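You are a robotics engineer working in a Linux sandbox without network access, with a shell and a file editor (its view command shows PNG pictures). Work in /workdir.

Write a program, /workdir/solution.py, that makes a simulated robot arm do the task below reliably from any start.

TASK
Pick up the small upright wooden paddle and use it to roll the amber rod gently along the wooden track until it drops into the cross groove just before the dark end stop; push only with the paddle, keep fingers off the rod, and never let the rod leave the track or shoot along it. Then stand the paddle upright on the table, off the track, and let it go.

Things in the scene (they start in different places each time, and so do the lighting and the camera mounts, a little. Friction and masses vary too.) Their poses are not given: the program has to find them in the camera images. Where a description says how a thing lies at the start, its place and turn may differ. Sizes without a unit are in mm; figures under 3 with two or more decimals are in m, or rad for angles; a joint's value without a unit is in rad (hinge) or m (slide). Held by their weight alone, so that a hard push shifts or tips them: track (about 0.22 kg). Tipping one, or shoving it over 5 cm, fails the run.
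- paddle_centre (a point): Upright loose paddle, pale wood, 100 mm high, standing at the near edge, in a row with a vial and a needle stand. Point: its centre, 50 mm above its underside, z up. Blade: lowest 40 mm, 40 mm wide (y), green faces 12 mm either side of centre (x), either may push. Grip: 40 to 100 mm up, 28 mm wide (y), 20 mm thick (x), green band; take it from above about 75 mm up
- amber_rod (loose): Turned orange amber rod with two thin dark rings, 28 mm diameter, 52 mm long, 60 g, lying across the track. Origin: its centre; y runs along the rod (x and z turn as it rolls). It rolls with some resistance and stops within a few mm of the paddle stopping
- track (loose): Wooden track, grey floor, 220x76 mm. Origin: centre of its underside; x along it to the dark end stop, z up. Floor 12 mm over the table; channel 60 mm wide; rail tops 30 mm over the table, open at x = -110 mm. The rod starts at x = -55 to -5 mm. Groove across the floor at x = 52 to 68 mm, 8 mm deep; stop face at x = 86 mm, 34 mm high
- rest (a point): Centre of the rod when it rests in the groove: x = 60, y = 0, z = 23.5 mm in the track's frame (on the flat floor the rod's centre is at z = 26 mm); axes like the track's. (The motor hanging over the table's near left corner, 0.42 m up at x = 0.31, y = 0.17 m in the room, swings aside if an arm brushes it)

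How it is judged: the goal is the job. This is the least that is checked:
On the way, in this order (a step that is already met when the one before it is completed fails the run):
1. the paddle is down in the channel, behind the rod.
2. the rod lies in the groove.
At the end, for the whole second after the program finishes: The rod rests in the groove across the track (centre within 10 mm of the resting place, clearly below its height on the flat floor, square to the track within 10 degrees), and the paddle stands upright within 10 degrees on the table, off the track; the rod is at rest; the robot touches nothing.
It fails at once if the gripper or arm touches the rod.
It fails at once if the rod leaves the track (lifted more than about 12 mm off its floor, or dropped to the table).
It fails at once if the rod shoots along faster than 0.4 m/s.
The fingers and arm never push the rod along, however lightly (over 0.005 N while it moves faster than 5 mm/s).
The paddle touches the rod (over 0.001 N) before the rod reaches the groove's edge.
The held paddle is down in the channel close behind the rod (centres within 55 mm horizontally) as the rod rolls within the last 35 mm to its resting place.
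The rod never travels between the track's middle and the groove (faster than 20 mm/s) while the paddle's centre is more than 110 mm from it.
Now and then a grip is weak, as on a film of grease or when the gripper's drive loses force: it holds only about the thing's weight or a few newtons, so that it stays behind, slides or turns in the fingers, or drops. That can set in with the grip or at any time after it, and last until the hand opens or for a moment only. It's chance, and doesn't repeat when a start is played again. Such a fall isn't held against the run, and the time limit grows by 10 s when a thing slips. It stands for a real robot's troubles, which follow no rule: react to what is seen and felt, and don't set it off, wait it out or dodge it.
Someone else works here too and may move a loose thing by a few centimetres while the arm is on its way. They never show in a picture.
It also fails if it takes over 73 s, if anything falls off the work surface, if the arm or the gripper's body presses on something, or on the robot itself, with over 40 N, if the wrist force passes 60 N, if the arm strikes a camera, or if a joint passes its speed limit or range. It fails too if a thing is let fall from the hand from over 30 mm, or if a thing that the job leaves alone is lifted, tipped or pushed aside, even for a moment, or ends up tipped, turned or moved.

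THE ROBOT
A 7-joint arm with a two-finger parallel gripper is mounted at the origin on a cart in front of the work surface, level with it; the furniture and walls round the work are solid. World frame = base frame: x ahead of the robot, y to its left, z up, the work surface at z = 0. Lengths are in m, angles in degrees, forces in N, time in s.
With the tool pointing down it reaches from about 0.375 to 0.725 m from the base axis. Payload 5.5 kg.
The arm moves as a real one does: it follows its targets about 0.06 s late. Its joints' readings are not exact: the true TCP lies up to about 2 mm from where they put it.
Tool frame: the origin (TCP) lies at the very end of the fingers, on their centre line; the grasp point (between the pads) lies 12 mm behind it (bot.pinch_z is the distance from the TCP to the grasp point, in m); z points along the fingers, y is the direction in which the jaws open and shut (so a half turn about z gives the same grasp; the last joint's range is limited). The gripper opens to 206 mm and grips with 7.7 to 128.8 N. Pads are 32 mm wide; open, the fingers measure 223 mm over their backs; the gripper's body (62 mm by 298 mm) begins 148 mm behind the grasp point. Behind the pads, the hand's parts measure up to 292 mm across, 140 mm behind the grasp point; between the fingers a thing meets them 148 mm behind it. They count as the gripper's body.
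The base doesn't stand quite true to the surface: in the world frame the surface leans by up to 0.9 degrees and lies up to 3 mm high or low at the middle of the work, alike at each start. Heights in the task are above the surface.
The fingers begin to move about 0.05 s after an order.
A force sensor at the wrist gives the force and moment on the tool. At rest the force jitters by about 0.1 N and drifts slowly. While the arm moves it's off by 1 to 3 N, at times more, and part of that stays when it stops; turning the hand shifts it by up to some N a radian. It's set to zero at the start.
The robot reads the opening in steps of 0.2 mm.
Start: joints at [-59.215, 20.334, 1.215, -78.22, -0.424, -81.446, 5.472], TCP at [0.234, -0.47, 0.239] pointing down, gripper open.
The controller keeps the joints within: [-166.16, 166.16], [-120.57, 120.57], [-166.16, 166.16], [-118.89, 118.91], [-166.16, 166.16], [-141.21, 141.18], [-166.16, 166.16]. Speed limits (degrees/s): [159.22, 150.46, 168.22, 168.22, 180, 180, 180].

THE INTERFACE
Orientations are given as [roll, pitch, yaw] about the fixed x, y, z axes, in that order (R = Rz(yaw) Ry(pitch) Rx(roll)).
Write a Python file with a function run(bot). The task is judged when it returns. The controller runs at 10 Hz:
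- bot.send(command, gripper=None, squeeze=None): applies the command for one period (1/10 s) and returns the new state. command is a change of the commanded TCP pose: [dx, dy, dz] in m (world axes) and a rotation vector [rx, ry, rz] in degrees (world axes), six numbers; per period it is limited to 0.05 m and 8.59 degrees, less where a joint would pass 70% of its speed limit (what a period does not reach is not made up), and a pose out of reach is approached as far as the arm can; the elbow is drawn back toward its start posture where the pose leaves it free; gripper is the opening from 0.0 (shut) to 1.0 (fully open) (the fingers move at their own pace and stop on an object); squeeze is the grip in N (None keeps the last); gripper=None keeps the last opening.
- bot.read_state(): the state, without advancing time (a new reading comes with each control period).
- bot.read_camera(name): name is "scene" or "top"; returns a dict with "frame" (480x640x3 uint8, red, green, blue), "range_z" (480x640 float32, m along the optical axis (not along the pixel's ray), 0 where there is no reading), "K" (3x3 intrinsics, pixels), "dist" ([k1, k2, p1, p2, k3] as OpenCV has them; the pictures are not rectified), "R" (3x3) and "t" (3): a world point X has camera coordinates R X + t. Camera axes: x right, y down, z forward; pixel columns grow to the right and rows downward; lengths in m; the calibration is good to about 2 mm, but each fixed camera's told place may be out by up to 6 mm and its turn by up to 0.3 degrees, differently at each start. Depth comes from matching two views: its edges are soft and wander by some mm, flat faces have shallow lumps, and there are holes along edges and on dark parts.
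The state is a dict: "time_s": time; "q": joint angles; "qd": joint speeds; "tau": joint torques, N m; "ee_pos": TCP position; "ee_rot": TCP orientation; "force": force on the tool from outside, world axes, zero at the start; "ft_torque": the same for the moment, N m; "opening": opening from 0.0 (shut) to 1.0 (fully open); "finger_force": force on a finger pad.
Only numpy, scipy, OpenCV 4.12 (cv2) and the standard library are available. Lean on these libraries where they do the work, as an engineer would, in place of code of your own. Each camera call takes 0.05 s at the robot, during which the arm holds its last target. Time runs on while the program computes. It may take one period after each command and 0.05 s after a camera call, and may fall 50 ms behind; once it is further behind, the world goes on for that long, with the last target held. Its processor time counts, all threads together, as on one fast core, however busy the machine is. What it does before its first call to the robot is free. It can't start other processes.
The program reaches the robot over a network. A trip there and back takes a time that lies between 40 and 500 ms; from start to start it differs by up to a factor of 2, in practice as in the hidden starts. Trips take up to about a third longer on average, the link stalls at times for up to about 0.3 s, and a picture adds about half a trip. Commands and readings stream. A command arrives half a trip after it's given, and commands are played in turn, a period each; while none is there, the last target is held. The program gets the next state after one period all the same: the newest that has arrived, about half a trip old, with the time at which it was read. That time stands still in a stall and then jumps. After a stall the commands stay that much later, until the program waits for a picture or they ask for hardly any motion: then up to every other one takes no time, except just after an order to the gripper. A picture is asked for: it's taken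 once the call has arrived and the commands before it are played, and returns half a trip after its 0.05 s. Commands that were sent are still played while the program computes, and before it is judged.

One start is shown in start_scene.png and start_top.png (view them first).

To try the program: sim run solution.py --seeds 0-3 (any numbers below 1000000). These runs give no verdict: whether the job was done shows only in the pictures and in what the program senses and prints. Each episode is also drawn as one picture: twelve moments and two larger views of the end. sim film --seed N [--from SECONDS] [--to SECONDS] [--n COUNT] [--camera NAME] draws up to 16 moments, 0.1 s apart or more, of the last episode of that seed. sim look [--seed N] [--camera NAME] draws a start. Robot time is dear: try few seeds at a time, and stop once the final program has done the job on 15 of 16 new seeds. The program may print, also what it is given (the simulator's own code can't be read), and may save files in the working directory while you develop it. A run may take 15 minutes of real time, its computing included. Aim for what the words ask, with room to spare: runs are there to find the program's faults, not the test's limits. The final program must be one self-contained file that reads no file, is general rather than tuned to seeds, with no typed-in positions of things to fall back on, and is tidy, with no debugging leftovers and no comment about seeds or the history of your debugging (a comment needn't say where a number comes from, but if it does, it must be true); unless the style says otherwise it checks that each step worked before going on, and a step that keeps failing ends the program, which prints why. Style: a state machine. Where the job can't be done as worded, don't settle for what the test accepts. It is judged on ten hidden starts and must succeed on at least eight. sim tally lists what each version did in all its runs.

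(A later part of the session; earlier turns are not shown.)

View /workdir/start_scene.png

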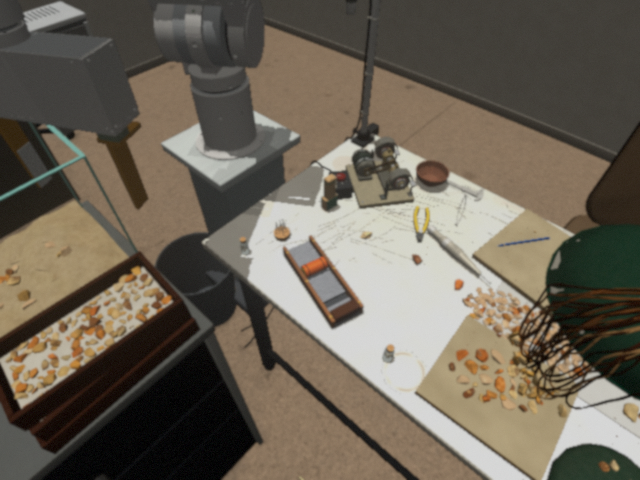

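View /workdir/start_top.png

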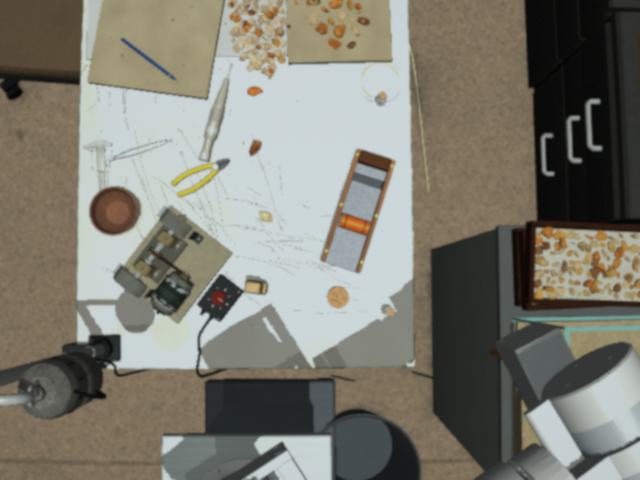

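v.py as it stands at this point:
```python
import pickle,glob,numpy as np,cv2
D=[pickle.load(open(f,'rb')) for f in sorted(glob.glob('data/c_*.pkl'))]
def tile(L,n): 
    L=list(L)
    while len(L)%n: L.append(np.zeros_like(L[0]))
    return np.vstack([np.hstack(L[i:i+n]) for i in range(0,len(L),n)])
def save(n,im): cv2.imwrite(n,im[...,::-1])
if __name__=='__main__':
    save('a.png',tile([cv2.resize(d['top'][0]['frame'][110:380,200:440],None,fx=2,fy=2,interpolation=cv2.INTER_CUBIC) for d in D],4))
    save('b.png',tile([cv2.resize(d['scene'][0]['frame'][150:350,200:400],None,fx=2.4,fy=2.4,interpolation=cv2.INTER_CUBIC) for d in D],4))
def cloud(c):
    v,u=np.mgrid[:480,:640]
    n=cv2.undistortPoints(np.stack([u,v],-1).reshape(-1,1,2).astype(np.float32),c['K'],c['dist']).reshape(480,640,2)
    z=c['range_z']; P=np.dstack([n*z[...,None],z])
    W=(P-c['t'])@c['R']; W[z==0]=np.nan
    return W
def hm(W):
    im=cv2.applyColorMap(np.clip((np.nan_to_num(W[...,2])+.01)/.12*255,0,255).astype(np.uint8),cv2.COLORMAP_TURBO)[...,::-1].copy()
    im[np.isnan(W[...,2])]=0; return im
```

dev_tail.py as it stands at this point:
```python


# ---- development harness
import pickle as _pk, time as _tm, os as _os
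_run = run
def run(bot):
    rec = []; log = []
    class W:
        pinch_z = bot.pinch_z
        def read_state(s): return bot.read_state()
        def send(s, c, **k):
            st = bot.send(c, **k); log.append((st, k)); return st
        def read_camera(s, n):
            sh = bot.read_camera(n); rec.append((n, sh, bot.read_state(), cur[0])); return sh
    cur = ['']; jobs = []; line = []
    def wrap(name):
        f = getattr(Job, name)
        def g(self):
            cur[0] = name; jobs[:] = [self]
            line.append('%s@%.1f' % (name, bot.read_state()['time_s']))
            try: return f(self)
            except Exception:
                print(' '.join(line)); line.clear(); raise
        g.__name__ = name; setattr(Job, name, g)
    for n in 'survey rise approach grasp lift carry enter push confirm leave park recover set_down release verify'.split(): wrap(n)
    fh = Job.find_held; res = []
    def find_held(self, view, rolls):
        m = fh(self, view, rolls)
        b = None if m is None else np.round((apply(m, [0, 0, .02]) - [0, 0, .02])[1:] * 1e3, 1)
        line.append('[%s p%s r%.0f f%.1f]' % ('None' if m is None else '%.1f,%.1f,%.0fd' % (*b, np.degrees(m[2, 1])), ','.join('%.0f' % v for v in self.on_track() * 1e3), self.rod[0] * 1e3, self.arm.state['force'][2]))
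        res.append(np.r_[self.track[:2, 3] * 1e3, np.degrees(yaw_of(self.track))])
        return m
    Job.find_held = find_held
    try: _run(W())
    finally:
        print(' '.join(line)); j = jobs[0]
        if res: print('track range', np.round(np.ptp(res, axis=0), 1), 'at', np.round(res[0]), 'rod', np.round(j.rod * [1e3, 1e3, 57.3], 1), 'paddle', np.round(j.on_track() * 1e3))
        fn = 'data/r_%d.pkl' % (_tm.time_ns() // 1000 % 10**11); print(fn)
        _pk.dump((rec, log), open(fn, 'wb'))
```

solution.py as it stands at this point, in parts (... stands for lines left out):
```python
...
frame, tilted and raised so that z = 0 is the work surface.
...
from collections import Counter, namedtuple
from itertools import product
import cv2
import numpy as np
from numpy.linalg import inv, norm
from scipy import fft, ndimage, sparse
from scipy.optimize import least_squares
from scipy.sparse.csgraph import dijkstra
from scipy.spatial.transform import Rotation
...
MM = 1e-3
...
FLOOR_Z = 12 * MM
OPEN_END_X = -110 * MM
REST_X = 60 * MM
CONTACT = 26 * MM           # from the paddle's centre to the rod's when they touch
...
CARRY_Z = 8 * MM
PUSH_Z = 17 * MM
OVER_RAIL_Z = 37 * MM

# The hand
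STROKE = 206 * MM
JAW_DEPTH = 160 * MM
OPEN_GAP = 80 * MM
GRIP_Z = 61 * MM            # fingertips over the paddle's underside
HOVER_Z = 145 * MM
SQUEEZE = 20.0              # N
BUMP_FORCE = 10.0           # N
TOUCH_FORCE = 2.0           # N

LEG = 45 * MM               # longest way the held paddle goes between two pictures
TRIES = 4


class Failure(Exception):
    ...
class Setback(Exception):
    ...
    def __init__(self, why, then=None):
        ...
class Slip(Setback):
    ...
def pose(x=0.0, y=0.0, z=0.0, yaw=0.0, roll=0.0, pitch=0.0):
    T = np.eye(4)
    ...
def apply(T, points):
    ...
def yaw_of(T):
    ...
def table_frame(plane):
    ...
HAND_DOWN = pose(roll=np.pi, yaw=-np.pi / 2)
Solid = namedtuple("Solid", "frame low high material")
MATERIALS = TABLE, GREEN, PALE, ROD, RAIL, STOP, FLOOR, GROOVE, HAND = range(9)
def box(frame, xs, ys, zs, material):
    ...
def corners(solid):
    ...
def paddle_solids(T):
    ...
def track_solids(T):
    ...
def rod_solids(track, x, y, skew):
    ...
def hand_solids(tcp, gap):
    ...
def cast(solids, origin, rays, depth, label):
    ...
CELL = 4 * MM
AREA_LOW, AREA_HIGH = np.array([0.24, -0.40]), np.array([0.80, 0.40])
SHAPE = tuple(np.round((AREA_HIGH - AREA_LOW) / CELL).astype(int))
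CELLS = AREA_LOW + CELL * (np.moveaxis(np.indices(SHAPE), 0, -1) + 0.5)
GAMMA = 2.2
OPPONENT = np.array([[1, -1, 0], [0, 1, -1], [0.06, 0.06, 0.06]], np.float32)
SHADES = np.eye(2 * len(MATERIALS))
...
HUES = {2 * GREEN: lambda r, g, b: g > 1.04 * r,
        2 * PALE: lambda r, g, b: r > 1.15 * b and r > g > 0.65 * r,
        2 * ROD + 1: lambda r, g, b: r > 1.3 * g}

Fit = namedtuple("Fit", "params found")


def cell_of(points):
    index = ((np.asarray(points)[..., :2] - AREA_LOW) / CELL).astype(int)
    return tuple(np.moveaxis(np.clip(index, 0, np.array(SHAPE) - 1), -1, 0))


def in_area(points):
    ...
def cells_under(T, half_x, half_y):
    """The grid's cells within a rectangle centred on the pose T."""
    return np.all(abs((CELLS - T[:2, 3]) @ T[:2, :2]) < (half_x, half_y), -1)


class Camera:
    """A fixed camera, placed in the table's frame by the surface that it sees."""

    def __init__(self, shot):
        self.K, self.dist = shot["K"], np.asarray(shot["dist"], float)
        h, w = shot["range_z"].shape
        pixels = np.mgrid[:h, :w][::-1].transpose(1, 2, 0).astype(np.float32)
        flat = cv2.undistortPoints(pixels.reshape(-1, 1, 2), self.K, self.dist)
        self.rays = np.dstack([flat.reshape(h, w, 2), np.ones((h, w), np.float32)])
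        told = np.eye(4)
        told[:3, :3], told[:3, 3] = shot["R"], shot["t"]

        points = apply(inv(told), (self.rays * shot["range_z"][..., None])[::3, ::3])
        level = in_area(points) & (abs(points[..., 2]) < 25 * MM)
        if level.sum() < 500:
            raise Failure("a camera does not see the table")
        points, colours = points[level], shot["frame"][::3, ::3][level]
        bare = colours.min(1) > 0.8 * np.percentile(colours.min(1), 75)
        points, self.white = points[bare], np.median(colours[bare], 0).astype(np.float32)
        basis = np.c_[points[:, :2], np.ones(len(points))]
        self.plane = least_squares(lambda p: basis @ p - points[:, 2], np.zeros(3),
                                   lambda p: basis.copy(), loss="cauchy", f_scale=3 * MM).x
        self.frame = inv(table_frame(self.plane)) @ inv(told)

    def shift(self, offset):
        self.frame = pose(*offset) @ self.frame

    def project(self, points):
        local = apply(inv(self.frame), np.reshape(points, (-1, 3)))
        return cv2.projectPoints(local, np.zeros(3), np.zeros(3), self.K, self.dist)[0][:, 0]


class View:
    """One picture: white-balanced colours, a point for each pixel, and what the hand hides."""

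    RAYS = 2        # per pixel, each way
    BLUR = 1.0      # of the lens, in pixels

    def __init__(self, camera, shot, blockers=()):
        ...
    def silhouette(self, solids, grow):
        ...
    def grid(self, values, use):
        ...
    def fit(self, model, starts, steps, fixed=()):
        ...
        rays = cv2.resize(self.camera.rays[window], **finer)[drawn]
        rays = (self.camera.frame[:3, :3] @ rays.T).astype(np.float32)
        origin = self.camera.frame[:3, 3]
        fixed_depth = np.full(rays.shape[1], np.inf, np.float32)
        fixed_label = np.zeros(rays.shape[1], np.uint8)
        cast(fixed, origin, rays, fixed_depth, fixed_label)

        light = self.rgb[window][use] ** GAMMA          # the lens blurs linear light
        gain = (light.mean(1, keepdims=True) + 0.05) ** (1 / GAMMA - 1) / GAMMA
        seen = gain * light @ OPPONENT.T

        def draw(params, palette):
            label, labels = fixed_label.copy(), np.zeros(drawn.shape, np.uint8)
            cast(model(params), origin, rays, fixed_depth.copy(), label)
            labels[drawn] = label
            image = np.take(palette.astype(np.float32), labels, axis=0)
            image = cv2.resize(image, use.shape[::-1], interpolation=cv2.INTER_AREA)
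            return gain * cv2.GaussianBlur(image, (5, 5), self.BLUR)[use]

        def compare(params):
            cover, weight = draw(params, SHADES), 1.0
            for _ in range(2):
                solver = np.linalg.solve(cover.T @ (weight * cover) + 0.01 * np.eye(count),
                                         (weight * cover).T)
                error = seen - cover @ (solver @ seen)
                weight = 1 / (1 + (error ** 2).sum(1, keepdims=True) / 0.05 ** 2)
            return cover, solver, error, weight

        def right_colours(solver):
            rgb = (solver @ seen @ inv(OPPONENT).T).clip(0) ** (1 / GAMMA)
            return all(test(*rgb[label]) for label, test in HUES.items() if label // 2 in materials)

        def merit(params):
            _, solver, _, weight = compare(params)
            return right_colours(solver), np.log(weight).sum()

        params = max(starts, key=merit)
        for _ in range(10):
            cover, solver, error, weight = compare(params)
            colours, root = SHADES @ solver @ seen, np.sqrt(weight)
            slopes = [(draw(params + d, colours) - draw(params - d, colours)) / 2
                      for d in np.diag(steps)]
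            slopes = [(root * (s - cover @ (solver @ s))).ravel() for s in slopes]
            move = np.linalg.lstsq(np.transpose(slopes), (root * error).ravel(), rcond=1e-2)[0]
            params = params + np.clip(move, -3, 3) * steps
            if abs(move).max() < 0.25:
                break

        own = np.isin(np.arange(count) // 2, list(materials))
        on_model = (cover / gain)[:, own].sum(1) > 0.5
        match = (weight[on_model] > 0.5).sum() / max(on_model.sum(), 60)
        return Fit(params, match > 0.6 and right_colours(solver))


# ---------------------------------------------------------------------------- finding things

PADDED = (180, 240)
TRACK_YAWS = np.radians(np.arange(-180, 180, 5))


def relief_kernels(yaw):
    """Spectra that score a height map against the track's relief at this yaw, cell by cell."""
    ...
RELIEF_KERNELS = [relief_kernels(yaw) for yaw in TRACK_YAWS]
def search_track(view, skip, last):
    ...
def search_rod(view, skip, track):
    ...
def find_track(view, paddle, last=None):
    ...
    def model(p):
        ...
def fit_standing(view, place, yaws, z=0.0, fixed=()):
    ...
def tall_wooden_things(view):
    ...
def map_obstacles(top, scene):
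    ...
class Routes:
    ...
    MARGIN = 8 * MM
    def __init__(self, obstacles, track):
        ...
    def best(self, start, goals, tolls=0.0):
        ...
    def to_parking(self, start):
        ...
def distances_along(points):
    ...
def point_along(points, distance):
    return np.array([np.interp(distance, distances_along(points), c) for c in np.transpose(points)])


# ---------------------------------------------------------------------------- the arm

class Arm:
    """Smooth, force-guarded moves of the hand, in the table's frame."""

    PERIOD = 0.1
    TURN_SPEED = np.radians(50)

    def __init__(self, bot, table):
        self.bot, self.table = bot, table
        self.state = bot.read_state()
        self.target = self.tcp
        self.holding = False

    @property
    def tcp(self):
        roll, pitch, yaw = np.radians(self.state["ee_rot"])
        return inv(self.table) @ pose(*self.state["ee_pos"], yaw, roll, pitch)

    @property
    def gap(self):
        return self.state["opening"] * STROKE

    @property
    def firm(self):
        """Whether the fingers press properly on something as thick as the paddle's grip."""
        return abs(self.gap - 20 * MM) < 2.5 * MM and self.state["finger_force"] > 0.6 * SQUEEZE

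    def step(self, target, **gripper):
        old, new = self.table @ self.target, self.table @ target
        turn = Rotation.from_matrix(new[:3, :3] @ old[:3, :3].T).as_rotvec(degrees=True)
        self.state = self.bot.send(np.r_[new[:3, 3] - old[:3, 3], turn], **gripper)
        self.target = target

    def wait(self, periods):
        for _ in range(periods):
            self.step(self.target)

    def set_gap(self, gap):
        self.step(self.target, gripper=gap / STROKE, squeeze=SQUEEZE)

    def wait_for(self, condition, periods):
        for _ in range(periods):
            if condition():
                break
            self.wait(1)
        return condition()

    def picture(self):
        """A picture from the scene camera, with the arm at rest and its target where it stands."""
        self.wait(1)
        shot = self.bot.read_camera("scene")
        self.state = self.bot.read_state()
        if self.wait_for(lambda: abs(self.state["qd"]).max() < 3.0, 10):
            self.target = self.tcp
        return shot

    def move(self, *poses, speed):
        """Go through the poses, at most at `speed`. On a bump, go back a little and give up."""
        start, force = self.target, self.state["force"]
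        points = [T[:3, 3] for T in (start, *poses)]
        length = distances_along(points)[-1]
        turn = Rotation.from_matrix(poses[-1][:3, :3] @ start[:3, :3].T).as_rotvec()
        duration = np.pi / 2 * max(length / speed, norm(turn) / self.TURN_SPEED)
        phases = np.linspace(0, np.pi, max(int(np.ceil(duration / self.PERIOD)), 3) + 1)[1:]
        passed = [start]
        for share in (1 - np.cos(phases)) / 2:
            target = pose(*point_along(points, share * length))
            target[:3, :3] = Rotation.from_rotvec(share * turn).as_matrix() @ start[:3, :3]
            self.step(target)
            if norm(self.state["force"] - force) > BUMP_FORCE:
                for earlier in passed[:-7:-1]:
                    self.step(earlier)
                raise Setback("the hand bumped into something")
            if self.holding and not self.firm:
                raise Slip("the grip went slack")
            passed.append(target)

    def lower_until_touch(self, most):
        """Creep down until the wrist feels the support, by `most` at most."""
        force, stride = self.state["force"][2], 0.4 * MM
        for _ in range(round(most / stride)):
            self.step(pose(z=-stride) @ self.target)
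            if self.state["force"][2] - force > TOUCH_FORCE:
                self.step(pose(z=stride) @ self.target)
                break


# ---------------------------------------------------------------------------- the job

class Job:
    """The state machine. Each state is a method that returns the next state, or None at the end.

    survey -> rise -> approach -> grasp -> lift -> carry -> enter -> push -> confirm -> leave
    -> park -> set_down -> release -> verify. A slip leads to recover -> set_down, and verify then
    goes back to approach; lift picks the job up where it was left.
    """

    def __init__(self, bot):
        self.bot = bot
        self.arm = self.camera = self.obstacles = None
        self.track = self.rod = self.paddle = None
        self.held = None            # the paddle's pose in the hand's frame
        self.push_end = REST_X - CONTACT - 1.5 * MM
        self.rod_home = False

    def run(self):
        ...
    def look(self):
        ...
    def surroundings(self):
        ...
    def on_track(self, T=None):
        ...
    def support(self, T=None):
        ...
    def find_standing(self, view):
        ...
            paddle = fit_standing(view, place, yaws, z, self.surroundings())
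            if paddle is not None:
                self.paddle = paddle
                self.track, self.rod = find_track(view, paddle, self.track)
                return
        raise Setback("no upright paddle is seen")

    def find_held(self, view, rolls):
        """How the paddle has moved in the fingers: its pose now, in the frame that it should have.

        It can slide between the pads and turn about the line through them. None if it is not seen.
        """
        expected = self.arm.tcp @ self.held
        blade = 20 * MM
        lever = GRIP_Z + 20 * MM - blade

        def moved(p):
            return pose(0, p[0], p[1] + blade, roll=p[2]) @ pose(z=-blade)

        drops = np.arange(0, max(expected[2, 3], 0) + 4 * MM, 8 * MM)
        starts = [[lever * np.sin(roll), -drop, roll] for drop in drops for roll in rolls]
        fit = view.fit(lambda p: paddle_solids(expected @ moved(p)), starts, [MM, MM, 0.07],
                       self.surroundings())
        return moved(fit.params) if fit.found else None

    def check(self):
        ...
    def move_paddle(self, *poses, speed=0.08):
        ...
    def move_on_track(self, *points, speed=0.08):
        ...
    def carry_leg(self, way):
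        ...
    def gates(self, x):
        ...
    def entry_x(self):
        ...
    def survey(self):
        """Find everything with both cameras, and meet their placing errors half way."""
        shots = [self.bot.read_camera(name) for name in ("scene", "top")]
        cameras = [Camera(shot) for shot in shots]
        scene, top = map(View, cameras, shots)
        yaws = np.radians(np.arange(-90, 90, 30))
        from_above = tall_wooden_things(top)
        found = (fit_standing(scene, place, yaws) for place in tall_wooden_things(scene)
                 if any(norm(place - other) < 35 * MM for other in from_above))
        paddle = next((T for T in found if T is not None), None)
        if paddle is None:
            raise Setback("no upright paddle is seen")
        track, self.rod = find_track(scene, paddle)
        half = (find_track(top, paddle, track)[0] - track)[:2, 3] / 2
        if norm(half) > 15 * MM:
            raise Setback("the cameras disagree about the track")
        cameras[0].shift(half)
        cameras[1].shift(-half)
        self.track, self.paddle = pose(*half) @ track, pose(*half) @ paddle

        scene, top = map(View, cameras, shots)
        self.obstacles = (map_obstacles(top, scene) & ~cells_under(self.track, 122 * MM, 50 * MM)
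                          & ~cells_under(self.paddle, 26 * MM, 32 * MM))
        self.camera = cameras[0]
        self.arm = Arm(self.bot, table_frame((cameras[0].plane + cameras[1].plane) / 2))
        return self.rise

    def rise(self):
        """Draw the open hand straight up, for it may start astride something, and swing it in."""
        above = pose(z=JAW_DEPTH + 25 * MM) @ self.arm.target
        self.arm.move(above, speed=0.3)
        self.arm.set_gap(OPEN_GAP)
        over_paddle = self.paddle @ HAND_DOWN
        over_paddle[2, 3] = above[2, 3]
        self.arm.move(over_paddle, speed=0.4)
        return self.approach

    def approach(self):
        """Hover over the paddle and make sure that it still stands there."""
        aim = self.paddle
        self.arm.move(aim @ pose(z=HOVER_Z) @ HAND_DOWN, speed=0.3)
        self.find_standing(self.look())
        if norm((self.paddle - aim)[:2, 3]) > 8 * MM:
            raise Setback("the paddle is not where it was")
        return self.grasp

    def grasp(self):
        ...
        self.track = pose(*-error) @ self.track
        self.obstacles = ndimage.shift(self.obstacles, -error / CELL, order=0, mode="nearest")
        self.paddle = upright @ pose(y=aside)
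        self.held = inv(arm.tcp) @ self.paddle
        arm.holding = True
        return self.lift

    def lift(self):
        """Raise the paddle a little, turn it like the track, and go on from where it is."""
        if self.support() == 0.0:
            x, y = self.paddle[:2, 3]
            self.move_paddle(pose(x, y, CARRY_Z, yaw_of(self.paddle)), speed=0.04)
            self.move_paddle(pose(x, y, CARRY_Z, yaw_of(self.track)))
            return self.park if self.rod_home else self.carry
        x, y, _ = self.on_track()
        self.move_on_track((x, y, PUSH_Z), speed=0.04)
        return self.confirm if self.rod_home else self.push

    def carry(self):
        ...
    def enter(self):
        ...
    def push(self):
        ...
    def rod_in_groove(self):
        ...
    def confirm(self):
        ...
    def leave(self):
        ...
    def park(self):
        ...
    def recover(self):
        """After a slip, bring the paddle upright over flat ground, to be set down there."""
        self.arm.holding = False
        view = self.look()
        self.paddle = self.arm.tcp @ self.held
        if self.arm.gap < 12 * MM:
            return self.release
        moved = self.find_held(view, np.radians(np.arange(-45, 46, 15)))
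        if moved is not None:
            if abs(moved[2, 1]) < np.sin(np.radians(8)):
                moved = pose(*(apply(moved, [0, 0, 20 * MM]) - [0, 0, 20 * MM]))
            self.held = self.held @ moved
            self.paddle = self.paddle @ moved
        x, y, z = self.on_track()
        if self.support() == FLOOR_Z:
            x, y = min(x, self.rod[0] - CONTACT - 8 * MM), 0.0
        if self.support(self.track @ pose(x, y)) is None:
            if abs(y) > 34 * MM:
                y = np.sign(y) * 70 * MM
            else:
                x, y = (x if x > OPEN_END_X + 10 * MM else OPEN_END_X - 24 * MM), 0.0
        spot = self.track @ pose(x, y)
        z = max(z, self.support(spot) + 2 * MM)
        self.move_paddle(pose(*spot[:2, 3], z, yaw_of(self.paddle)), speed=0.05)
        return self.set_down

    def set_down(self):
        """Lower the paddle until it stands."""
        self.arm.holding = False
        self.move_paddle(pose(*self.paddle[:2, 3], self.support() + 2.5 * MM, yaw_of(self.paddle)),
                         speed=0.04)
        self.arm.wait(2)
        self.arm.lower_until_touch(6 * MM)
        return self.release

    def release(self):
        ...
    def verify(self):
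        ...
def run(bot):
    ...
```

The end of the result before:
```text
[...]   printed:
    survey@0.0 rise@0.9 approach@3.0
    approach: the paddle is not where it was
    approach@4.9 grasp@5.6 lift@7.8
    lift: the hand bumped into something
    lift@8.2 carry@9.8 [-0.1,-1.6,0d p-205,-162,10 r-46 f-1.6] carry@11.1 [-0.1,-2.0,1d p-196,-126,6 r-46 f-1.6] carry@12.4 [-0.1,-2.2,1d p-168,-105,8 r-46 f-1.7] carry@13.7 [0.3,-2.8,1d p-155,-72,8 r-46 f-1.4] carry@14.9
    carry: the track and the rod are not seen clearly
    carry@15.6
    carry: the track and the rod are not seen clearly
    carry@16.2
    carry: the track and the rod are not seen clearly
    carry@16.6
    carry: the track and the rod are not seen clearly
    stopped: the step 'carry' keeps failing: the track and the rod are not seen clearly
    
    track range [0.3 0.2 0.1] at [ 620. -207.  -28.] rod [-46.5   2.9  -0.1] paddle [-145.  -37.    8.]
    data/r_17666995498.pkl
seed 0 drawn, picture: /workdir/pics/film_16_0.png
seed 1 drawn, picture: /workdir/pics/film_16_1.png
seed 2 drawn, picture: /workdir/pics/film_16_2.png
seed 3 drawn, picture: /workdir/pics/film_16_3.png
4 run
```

```bash
cd /workdir; cat > lg.py <<'E'
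import pickle,sys,numpy as np
np.set_printoptions(precision=1,suppress=True,linewidth=200)
rec,log=pickle.load(open(sys.argv[1],'rb'));a,b=map(float,sys.argv[2:4])
for s,k in log:
    if a<=s['time_s']<=b: print('%.2f'%s['time_s'],s['ee_pos']*1e3,s['ee_rot'],s['force'],'%.1f %.1f'%(s['opening']*206,s['finger_force']),k)
F=[(round(np.linalg.norm(s['force']),1),round(s['time_s'],1)) for s,k in log if np.linalg.norm(s['force'])>6];print(F)
E
python3 lg.py data/r_17682892069.pkl 6.8 8.8;python3 lg.py data/r_17682322921.pkl 26.5 28; python3 lg.py data/r_17704194213.pkl 8 9.6; python3 lg.py data/r_17666995498.pkl 7 8.3
cat > t8.py <<'E'
from v import *
rec,log=pickle.load(open('data/r_17666995498.pkl','rb'))
save('a.png',tile([cv2.resize(r[1]['frame'][150:350,200:400],None,fx=3,fy=3,interpolation=cv2.INTER_CUBIC) for r in rec[-7:-1]],3))
E
python3 t8.py
```

View /workdir/a.png

```text
6.89 [467.9 -93.2  67.1] [-179.8    0.9 -100.5] [ 1.5 -1.   0.7] 80.0 0.0 {}
6.99 [467.9 -93.1  63.4] [-179.7    0.9 -100.4] [ 1.6 -0.9 -0. ] 80.0 0.0 {}
7.09 [468.  -93.1  61.7] [-179.7    0.9 -100.4] [ 1.1 -0.5 -0.2] 80.0 0.0 {'gripper': 0.0, 'squeeze': 20.0}
7.18 [467.8 -93.1  61.5] [-179.7    0.9 -100.3] [ 1.1 -0.5  0.1] 72.8 0.0 {}
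7.29 [467.4 -93.1  61.6] [-179.7    0.9 -100.3] [ 1.3 -0.6 -0.2] 48.0 0.0 {}
7.39 [467.  -93.   61.4] [-179.8    0.9 -100.3] [ 1.5 -0.6  0.8] 22.8 0.6 {}
7.48 [466.9 -93.   61.3] [-179.8    0.9 -100.3] [1.1 0.5 8.3] 20.1 20.0 {}
7.58 [466.9 -93.   61.3] [-179.8    0.9 -100.3] [ 0.5  0.8 12.5] 20.1 20.0 {}
7.86 [467.  -93.   61.3] [-179.7    0.9 -100.3] [-0.9  1.  13.4] 20.1 20.0 {}
7.96 [467.3 -93.   61.5] [-179.7    0.9 -100.3] [ 1.4 -0.6 -1.6] 20.1 20.0 {}
8.06 [467.8 -93.2  62.6] [-179.7    0.9 -100.4] [ 1.5 -0.4 -1.7] 20.1 20.0 {}
8.16 [468.6 -93.3  63.7] [-179.7    0.9 -100.3] [ 2.1 -0.9 -0.8] 20.1 20.0 {}
8.25 [468.2 -93.1  63.3] [-179.7    0.9 -100.3] [ 1.6 -1.  -1. ] 20.1 20.0 {}
8.36 [467.7 -93.   62.9] [-179.8    0.9 -100.3] [ 1.2 -1.1 -1.2] 20.1 20.0 {}
8.46 [467.8 -93.2  63.2] [-179.7    0.9 -100.3] [ 0.9 -0.7 -1.4] 20.1 20.0 {}
8.56 [467.4 -93.2  64.6] [-179.9    0.9 -100.4] [ 1.3 -1.  -1.8] 20.1 20.0 {}
8.65 [467.9 -93.3  67.1] [-179.8    0.9 -100.3] [ 1.5 -2.  -1.9] 20.1 20.0 {}
8.76 [468.8 -93.3  69. ] [-179.7    0.9 -100.9] [ 2.7 -0.4 -1. ] 20.1 20.0 {}
[(np.float64(8.4), 7.5), (np.float64(12.5), 7.6), (np.float64(13.5), 7.9), (np.float64(15.4), 27.7), (np.float64(18.6), 27.8), (np.float64(30.6), 27.9), (np.float64(29.4), 28.0)]
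26.55 [ 482.9 -108.2   60.3] [-179.7    1.1 -118.5] [-1.6 -0.8 -1.4] 20.1 20.0 {}
26.66 [ 482.5 -108.    59.6] [-179.7    1.1 -118.4] [-1.5 -0.3 -1.4] 20.1 20.0 {}
26.75 [ 482.3 -107.5   59. ] [-179.8    1.1 -118.4] [-1.8 -0.3 -1.4] 20.1 20.0 {}
26.80 [ 482.3 -107.3   58.7] [-179.8    1.1 -118.4] [-1.9 -0.5 -1.1] 20.1 20.0 {}
26.96 [ 482.5 -107.    58.2] [-179.8    1.1 -118.3] [-1.6 -0.2 -1.2] 20.1 20.0 {}
27.05 [ 482.5 -106.9   57.9] [-179.8    1.1 -118.3] [-1.7 -0.  -1.2] 20.1 20.0 {}
27.15 [ 482.5 -106.9   57.6] [-179.8    1.1 -118.3] [-1.5 -0.5 -1.2] 20.1 20.0 {}
27.24 [ 482.6 -106.9   57.5] [-179.8    1.1 -118.3] [-2.4  2.2 18.2] 20.1 20.0 {}
27.35 [ 482.6 -106.9   57.5] [-179.7    1.1 -118.3] [-4.1  2.8 25.8] 20.1 20.0 {}
27.46 [ 482.7 -106.9   57.4] [-179.7    1.1 -118.3] [-4.2  3.4 29.6] 20.1 20.0 {'gripper': 0.3883495145631068, 'squeeze': 20.0}
27.55 [ 482.6 -106.9   57.3] [-179.7    1.1 -118.3] [-2.5 -0.1 -1.1] 21.0 0.0 {}
27.65 [ 482.5 -106.9   57. ] [-179.8    1.1 -118.3] [-1.5 -0.5 -0.2] 39.7 0.0 {}
27.75 [ 482.3 -106.9   56.7] [-179.8    1.1 -118.3] [-1.6 -0.2  0.1] 64.5 0.0 {}
27.86 [ 482.1 -106.9   56.6] [-179.8    1.1 -118.3] [-1.5 -0.2  0.1] 78.5 0.0 {}
27.94 [ 482.1 -106.9   56.6] [-179.8    1.1 -118.3] [-1.5 -0.1  0.2] 79.8 0.0 {}
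[(np.float64(14.6), 7.8), (np.float64(8.2), 7.9), (np.float64(18.5), 27.2), (np.float64(26.3), 27.4), (np.float64(30.1), 27.5)]
8.07 [ 438.2 -149.8   66.8] [ 179.9    0.9 -119.1] [-1.1  0.   0.6] 80.0 0.0 {}
8.16 [ 438.3 -149.7   63.1] [ 179.9    0.9 -119.1] [-0.5 -0.8 -0. ] 80.0 0.0 {}
8.27 [ 438.4 -149.7   61. ] [ 179.9    0.9 -119.1] [-0.8 -0.3 -0.5] 80.0 0.0 {'gripper': 0.0, 'squeeze': 20.0}
8.36 [ 438.4 -149.7   60.8] [ 179.9    0.9 -119.1] [-0.8 -0.4 -0.1] 74.4 0.0 {}
8.46 [ 438.2 -149.7   60.9] [ 179.9    0.9 -119.1] [-0.2 -0.5 -0.1] 52.3 0.0 {}
8.56 [ 438.  -149.6   60.9] [ 179.9    0.9 -119.1] [-0.4 -0.5 -0.1] 27.1 0.0 {}
8.66 [ 437.8 -149.6   60.9] [ 179.9    0.9 -119.1] [ 1.3  0.4 16.1] 20.1 20.0 {}
8.76 [ 437.7 -149.6   60.9] [ 179.9    0.9 -119.1] [ 2.3 -0.5 10.2] 20.1 20.0 {}
9.04 [ 437.3 -149.5   60.3] [ 179.8    0.8 -119.1] [-0.6 -0.5 -0.2] 20.1 3.1 {}
9.15 [ 438.5 -149.8   60.8] [ 179.9    0.9 -119.1] [-0.5 -1.1 -0.6] 20.1 3.1 {}
9.43 [ 439.7 -150.2   61.9] [-180.     0.9 -119.1] [-0.2 -0.4 -0.1] 20.1 3.1 {}
9.53 [ 438.8 -149.9   62.1] [ 179.9    0.9 -119.1] [-0.7 -1.  -1. ] 20.1 3.1 {}
[(np.float64(7.4), 5.0), (np.float64(16.1), 8.7), (np.float64(10.4), 8.8), (np.float64(19.1), 36.2), (np.float64(26.1), 36.3), (np.float64(25.3), 36.4)]
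7.06 [ 361.4 -259.2   58.4] [-179.4    0.3  -80. ] [ 0.3 -0.3 -0.3] 80.0 0.0 {}
7.16 [ 361.5 -259.2   56.7] [-179.4    0.3  -80. ] [-0.1 -0.3 -0.7] 80.0 0.0 {'gripper': 0.0, 'squeeze': 20.0}
7.25 [ 361.4 -259.2   56.6] [-179.4    0.3  -80. ] [ 0.1 -0.3 -0.3] 72.8 0.0 {}
7.32 [ 361.3 -259.2   56.6] [-179.4    0.3  -80. ] [-0.2 -0.3 -0.3] 58.4 0.0 {}
7.45 [ 361.  -259.    56.7] [-179.4    0.3  -80. ] [-0.1 -0.2 -0. ] 24.8 0.0 {}
7.56 [ 360.8 -258.9   56.6] [-179.4    0.3  -80. ] [ 3.  -0.5 15.5] 20.1 20.0 {}
7.66 [ 360.9 -258.9   56.6] [-179.4    0.3  -80. ] [ 2.4 -1.  12.1] 20.1 20.0 {}
7.93 [ 360.9 -259.    56.6] [-179.4    0.2  -80. ] [ 1.9  0.  13.7] 20.1 20.0 {}
8.04 [ 361.  -259.    56.7] [-179.4    0.2  -80. ] [-0.3 -0.1 -0.8] 20.1 20.0 {}
8.13 [ 361.1 -259.1   57.2] [-179.4    0.2  -80. ] [ 0.1 -0.9 -1.8] 20.1 20.0 {}
8.24 [ 361.4 -259.4   58.3] [-179.4    0.2  -80. ] [ 0.4 -0.6 -1.4] 20.1 20.0 {}
[(np.float64(15.8), 7.6), (np.float64(12.4), 7.7), (np.float64(13.8), 7.9)]
```

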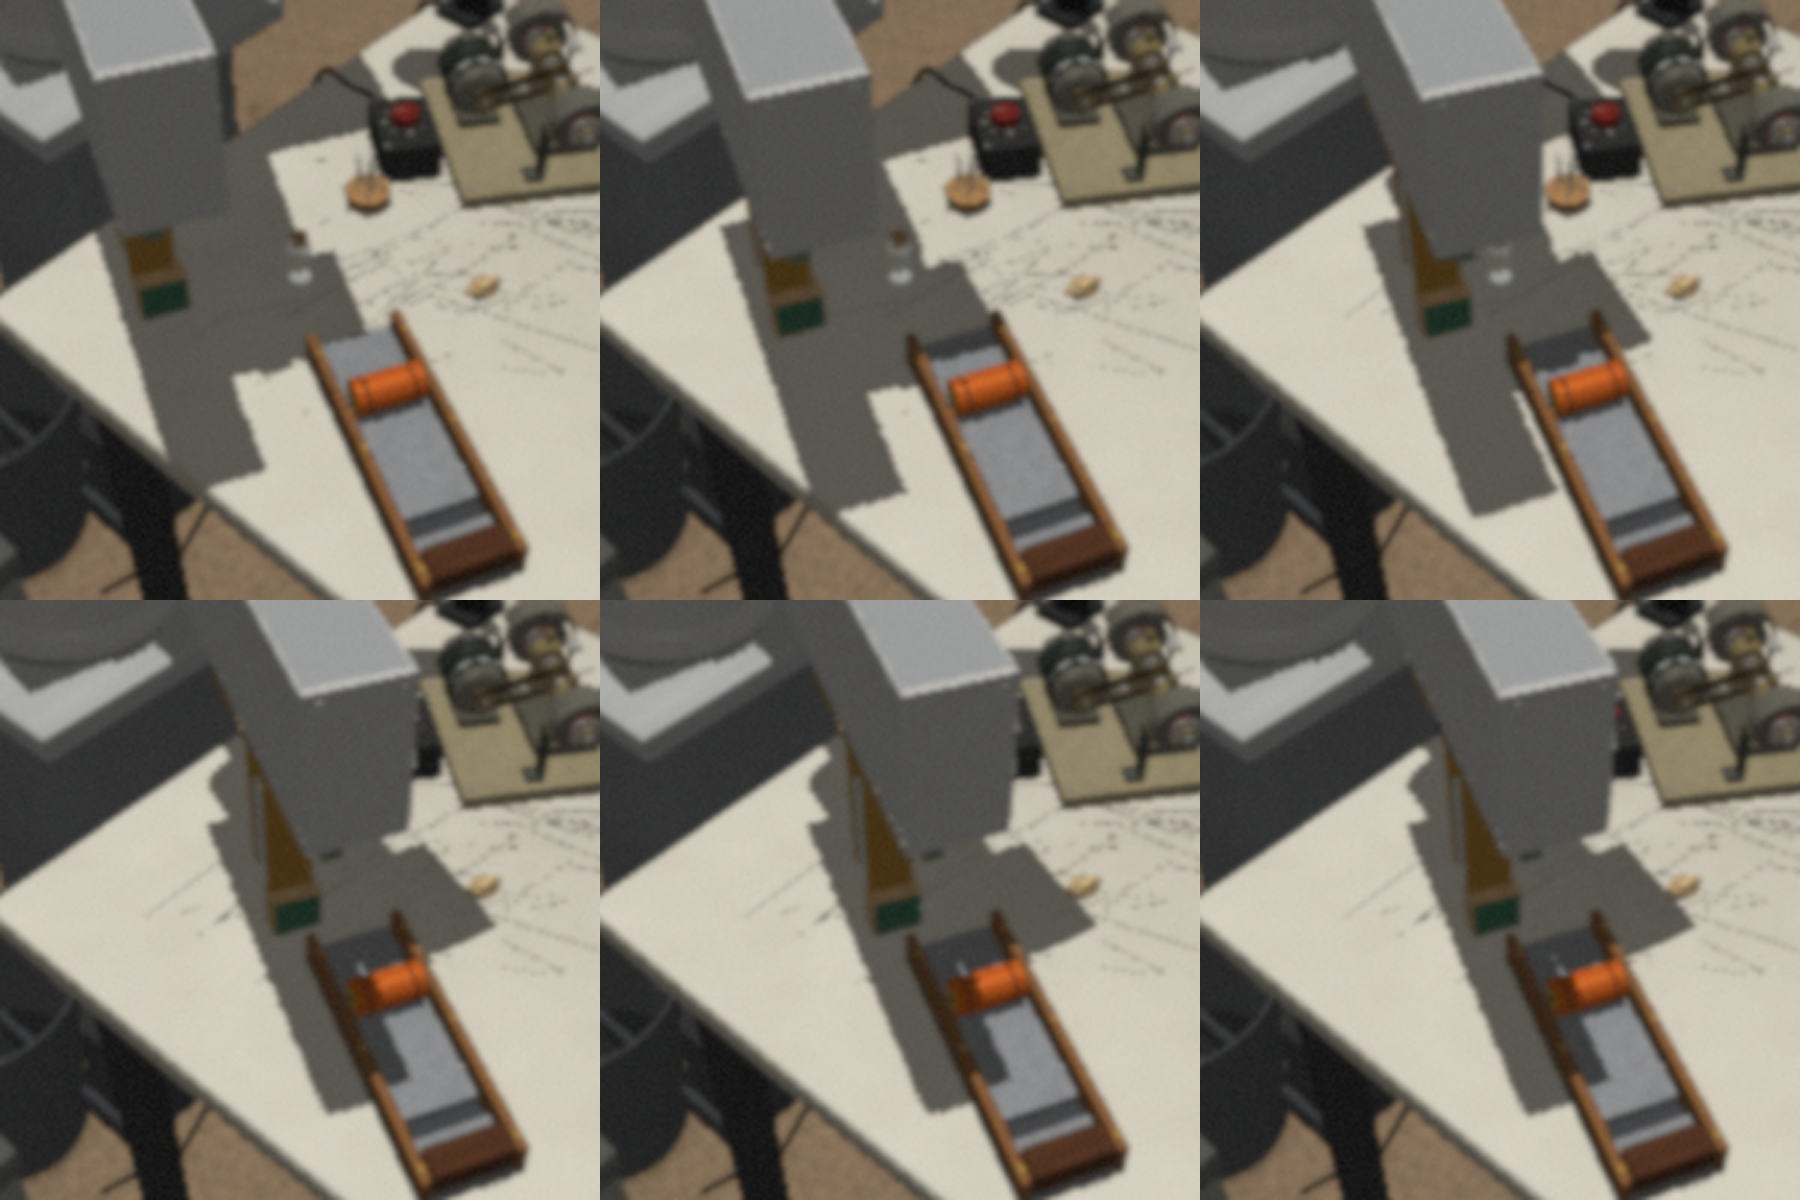

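```bash
cd /workdir; python3 - <<'E'
s=open('solution.py').read()
def rep(a,b):
    global s
    assert s.count(a)==1,(s.count(a),a); s=s.replace(a,b)
a=s.index('        light = self.rgb[window][use]');b=s.index('# ---------------------------------------------------------------------------- finding')
s=s[:a]+'''        light = self.rgb[window][use] ** GAMMA          # the lens blurs linear light
        seen = appearance(light)

        def draw(params, palette):
            label, labels = fixed_label.copy(), np.zeros(drawn.shape, np.uint8)
            cast(model(params), origin, rays, fixed_depth.copy(), label)
            labels[drawn] = label
            image = np.take(palette.astype(np.float32), labels, axis=0)
            image = cv2.resize(image, use.shape[::-1], interpolation=cv2.INTER_AREA)
            return cv2.GaussianBlur(image, (5, 5), self.BLUR)[use]

        def compare(params):
            """Each label's cover of the pixels and its colour; each pixel's error and weight."""
            cover, weight, gain = draw(params, SHADES), 1.0, gain_for(light)
            for _ in range(3):
                basis = gain * cover
                colours = np.linalg.solve(basis.T @ (weight * basis) + 0.01 * np.eye(count),
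                                          (weight * basis).T @ (gain_for(light) * light))
                gain = gain_for(cover @ colours)
                error = seen - appearance(cover @ colours)
                weight = 1 / (1 + (error ** 2).sum(1, keepdims=True) / self.TOLERANCE ** 2)
            return cover, SHADES @ colours, error, weight

        def right_colours(colours):
            rgb = colours.clip(0) ** (1 / GAMMA)
            return all(test(*rgb[label]) for label, test in HUES.items() if label // 2 in materials)

        def merit(params):
            _, colours, _, weight = compare(params)
            return right_colours(colours), np.log(weight).sum()

        params = max(starts, key=merit)
        for _ in range(10):
            cover, colours, error, weight = compare(params)
            slopes = [appearance(draw(params + d, colours)) - appearance(draw(params - d, colours))
                      for d in np.diag(steps)]
            slopes = np.transpose([(np.sqrt(weight) * s).ravel() / 2 for s in slopes])
            move = np.linalg.lstsq(slopes, (np.sqrt(weight) * error).ravel(), rcond=1e-2)[0]
            params = params + np.clip(BOOST*move, -3, 3) * steps
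            if abs(move).max() < 0.2:
                break

        own = np.isin(np.arange(count) // 2, list(materials))
        on_model = cover[:, own].sum(1) > 0.4
        match = (weight[on_model] > 0.5).sum() / max(on_model.sum(), 60)
        return Fit(params, match > 0.5 and right_colours(colours))


'''+s[b:]
rep('''def cell_of(points):''','''POWER=0.85
BOOST=1.0
def gain_for(light):
    return (light.mean(1, keepdims=True).clip(0) + 0.02) ** -POWER


def appearance(light):
    """Two colour differences and a faint brightness, scaled so that shadow changes them little."""
    return gain_for(light) * light @ OPPONENT.T


def cell_of(points):''')
rep('''    BLUR = 1.0      # of the lens, in pixels
''','''    BLUR = 1.0      # of the lens, in pixels
    TOLERANCE = 0.25
''')
# arm
rep('SQUEEZE = 20.0              # N\n','SQUEEZE = 20.0              # N\nLIGHT_SQUEEZE = 8.0         # N; lets the paddle give way when it is pressed on the ground\n')
rep('''        self.holding = False

    @property''','''        self.squeeze = SQUEEZE
        self.holding = False

    @property''')
rep('''        return abs(self.gap - 20 * MM) < 2.5 * MM and self.state["finger_force"] > 0.6 * SQUEEZE''','''        return (abs(self.gap - 20 * MM) < 2.5 * MM
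                and self.state["finger_force"] > 0.6 * self.squeeze)''')
rep('''    def set_gap(self, gap):
        self.step(self.target, gripper=gap / STROKE, squeeze=SQUEEZE)''','''    def set_gap(self, gap, squeeze=SQUEEZE):
        self.squeeze = squeeze
        self.step(self.target, gripper=gap / STROKE, squeeze=squeeze)''')
rep('''        start, force = self.target, self.state["force"]
''','''        start = self.target
        limit = norm(self.state["force"]) + BUMP_FORCE + BUMP_FORCE_PER_SPEED * speed
''')
rep('norm(self.state["force"] - force) > BUMP_FORCE','norm(self.state["force"]) > limit')
rep('BUMP_FORCE = 10.0           # N\n',"BUMP_FORCE = 7.0            # N\nBUMP_FORCE_PER_SPEED = 25.0  # N per m/s, as the sensor errs more in fast moves\n")
rep('''        above = pose(z=JAW_DEPTH + 25 * MM) @ self.arm.target
        self.arm.move(above, speed=0.3)
        self.arm.set_gap(OPEN_GAP)
        over_paddle = self.paddle @ HAND_DOWN
        over_paddle[2, 3] = above[2, 3]
        self.arm.move(over_paddle, speed=0.4)
''','''        self.arm.move(pose(z=self.travel_z - self.arm.target[2, 3]) @ self.arm.target, speed=0.3)
        self.arm.set_gap(OPEN_GAP)
        self.arm.move(self.paddle @ pose(z=self.travel_z) @ HAND_DOWN, speed=0.4)
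''')
rep('''        return self.rise
''','''        self.travel_z = self.arm.tcp[2, 3] + JAW_DEPTH + 25 * MM
        return self.rise
''')
rep("self.arm = self.camera = self.obstacles = None","self.arm = self.camera = self.obstacles = self.travel_z = None")
a=s.index('        if norm((self.paddle - aim)');b=s.index('    def lift(self)')
s=s[:a]+'''        return self.reach

    def reach(self):
        """Bring the fingertips to just over the paddle, and look once more before going on."""
        self.arm.move(self.paddle @ pose(z=POISED_Z) @ HAND_DOWN, speed=0.1)
        paddle = fit_standing(self.look(), self.paddle[:2, 3], [yaw_of(self.paddle)],
                              self.paddle[2, 3], self.surroundings())
        if paddle is None or norm((paddle - self.paddle)[:2, 3]) > 5 * MM:
            raise Setback("the paddle is not where it was", then=self.approach)
        return self.grasp

    def grasp(self):
        """Take the paddle by its grip."""
        arm = self.arm
        arm.move(self.paddle @ pose(z=GRIP_Z) @ HAND_DOWN, speed=0.08)
        for squeeze in (LIGHT_SQUEEZE, SQUEEZE):
            arm.set_gap(0.0, squeeze)
            if not arm.wait_for(lambda: arm.firm, 20):
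                raise Setback("the fingers did not close firmly on the paddle")
        self.note_hold(self.look())
        arm.holding = True
        return self.lift

'''+s[b:]
rep('''        aim = self.paddle
        self.arm.move(aim @ pose''','''        self.arm.move(self.paddle @ pose''')
rep('"""Hover over the paddle and make sure that it still stands there."""','"""Hover over the paddle and see where it stands now."""')
rep('HOVER_Z = 145 * MM\n','POISED_Z = 110 * MM\nHOVER_Z = 150 * MM\n')
rep('''    def find_held(self''','''    def note_hold(self, view):
        """Measure how the paddle, gripped but still standing, sits in the hand."""
        centred = self.arm.tcp @ inv(HAND_DOWN)
        upright = pose(*centred[:2, 3], self.paddle[2, 3], yaw_of(centred))
        fit = view.fit(lambda p: paddle_solids(upright @ pose(*p)),
                       [[0, y * MM] for y in (-8, 0, 8)], [MM, MM], self.surroundings())
        along, aside = fit.params
        if not fit.found or abs(aside) > 7 * MM or abs(along) > 12 * MM:
            raise Setback("the paddle does not sit squarely in the fingers")
        # The jaws have centred the paddle, so an offset along them is the camera's error.
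        error = upright[:2, 0] * along
        self.camera.shift(-error)
        self.track = pose(*-error) @ self.track
        self.obstacles = ndimage.shift(self.obstacles, -error / CELL, order=0, mode="nearest")
        self.paddle = upright @ pose(y=aside)
        self.held = inv(self.arm.tcp) @ self.paddle

    def find_held(self''')
rep('''        self.arm.holding = False
        self.move_paddle(pose(*self.paddle[:2, 3], self.support()''','''        self.arm.holding = False
        self.arm.set_gap(0.0, LIGHT_SQUEEZE)
        self.move_paddle(pose(*self.paddle[:2, 3], self.support()''')
rep("approach -> grasp -> lift -> carry -> enter -> push -> confirm -> leave\n    -> park","approach -> reach -> grasp -> lift -> carry -> enter -> push -> confirm\n    -> leave -> park")
open('solution.py','w').write(s)
E
sed -i 's/survey rise approach grasp/survey rise approach reach grasp/' dev_tail.py
cat > rp.py <<'E'
import pickle,glob,sys,numpy as np,cv2,time
from multiprocessing import Pool
src=open('solution.py').read().replace("        return Fit(params, match >","        DBG.append((match,_,params,colours.clip(0)**(1/GAMMA),self.rgb[window],use,(cover@np.linalg.pinv(SHADES)@colours).clip(0)**(1/GAMMA)))\n        return Fit(params, match >")
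DBG=[];exec(src)
np.set_printoptions(precision=1,suppress=True,linewidth=200)
class B:
    def __init__(s,sh,st): s.sh,s.st=sh,st
    def read_camera(s,n): return s.sh[n]
    def read_state(s): return s.st
def one(a):
    f,cfg,verbose=a
    exec(cfg,globals())
    rec,log=pickle.load(open(f,'rb'))
    j=Job(B({r[0]:r[1] for r in rec[:2]},rec[0][2]));j.survey();out=[];txt=[f];T0=j.camera.frame[:3,3]-j.track[:3,3];r0=j.rod[0];y0=yaw_of(j.track)
    for n,sh,s,name in rec[2:]:
        j.arm.state=s;v=View(j.camera,sh,hand_solids(j.arm.tcp,j.arm.gap));j.look=lambda:v;t=time.time();DBG.clear()
        try:
            if name in('approach','verify'):
                if name=='verify':j.paddle=pose(*j.arm.tcp[:2,3],0,yaw_of(j.paddle))
                j.find_standing(v)
            elif name=='reach': txt.append('reach %s'%((fit_standing(v,j.paddle[:2,3],[yaw_of(j.paddle)],j.paddle[2,3],j.surroundings())-j.paddle)[:2,3]*1e3))
            elif name=='grasp': j.note_hold(v);txt.append('grasp %s'%(DBG[-1][2]*1e3))
            elif name!='recover':
                j.check()
                d=j.track[:3,:3].T@(T0-(j.camera.frame[:3,3]-j.track[:3,3]))
                re=j.rod[0]-r0 if name in('carry','enter') else j.rod[0]-.06 if name in('confirm','leave','park') else np.nan
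                out.append(np.r_[d[:2]*1e3,np.degrees(yaw_of(j.track)-y0),re*1e3,np.degrees(j.rod[2]),DBG[-1][2][:2]*1e3,100-DBG[-2][0]*100,100-DBG[-1][0]*100,DBG[-2][1],(time.time()-t)*10]);txt.append('%8s %s'%(name,out[-1]))
        except Setback as e: txt.append('%s SETBACK %s %s'%(name,e,[(round(d[0],2),d[2]*1e3) for d in DBG]))
    return out,[t for t in txt if verbose or 'SETB' in t]
if __name__=='__main__':
    F=sorted(glob.glob('data/r_*.pkl'));verbose=sys.argv[1]!='-'
    if verbose: F=[f for f in F if sys.argv[1] in f]
    for cfg in sys.argv[2:]:
        with Pool(4) as p: R=p.map(one,[(f,cfg,verbose) for f in F])
        A=np.array(sum([r[0] for r in R],[]))
        print(cfg,'  [tx ty tyaw rod skew dy dz missT missP iters time]');print('  rms',np.sqrt(np.nanmean(A**2,0)),'\n  max',np.nanmax(abs(A),0))
        for r in R:
            for t in r[1]:print('    ',t)
E
export OMP_NUM_THREADS=1; python3 rp.py - "POWER=.85" "POWER=.7;View.TOLERANCE=.18" "POWER=1;View.TOLERANCE=.3" "POWER=.85;BOOST=1.5" "POWER=.85;View.TOLERANCE=.4;BOOST=1.3" "POWER=.85;OPPONENT[2]=.15"
```

```text
POWER=.85   [tx ty tyaw rod skew dy dz missT missP iters time]
  rms [0.7 0.3 0.1 1.1 1.2 0.7 1.3 2.6 0.9 2.6 3.3] 
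  max [1.7 0.7 0.4 1.8 2.8 1.4 3.  6.1 3.5 5.  7. ]
POWER=.7;View.TOLERANCE=.18   [tx ty tyaw rod skew dy dz missT missP iters time]
  rms [0.6 0.2 0.1 1.  1.3 0.7 1.3 5.1 1.7 2.5 2.8] 
  max [1.6 0.5 0.4 1.7 3.8 1.3 2.7 9.7 7.4 5.  4.1]
POWER=1;View.TOLERANCE=.3   [tx ty tyaw rod skew dy dz missT missP iters time]
  rms [0.8 0.4 0.1 1.2 1.2 0.8 1.3 2.1 1.  2.3 2.9] 
  max [1.9 1.  0.3 1.9 2.7 1.5 3.3 3.9 5.7 4.  3.9]
POWER=.85;BOOST=1.5   [tx ty tyaw rod skew dy dz missT missP iters time]
  rms [0.6 0.3 0.1 1.  1.3 0.8 1.4 2.5 0.9 2.1 2.7] 
  max [1.5 0.6 0.4 1.7 3.  1.4 3.2 6.3 3.3 5.  4.4]
POWER=.85;View.TOLERANCE=.4;BOOST=1.3   [tx ty tyaw rod skew dy dz missT missP iters time]
  rms [0.7 0.3 0.1 1.1 1.4 0.8 1.4 0.3 0.  2.  2.6] 
  max [1.8 0.6 0.5 1.7 3.3 1.5 3.3 1.  0.3 3.  3.7]
POWER=.85;OPPONENT[2]=.15   [tx ty tyaw rod skew dy dz missT missP iters time]
  rms [0.6 0.3 0.1 1.  1.2 0.8 1.3 2.8 1.2 2.5 3. ] 
  max [1.4 0.6 0.4 1.8 2.7 1.5 3.  6.2 5.8 5.  4.5]
```

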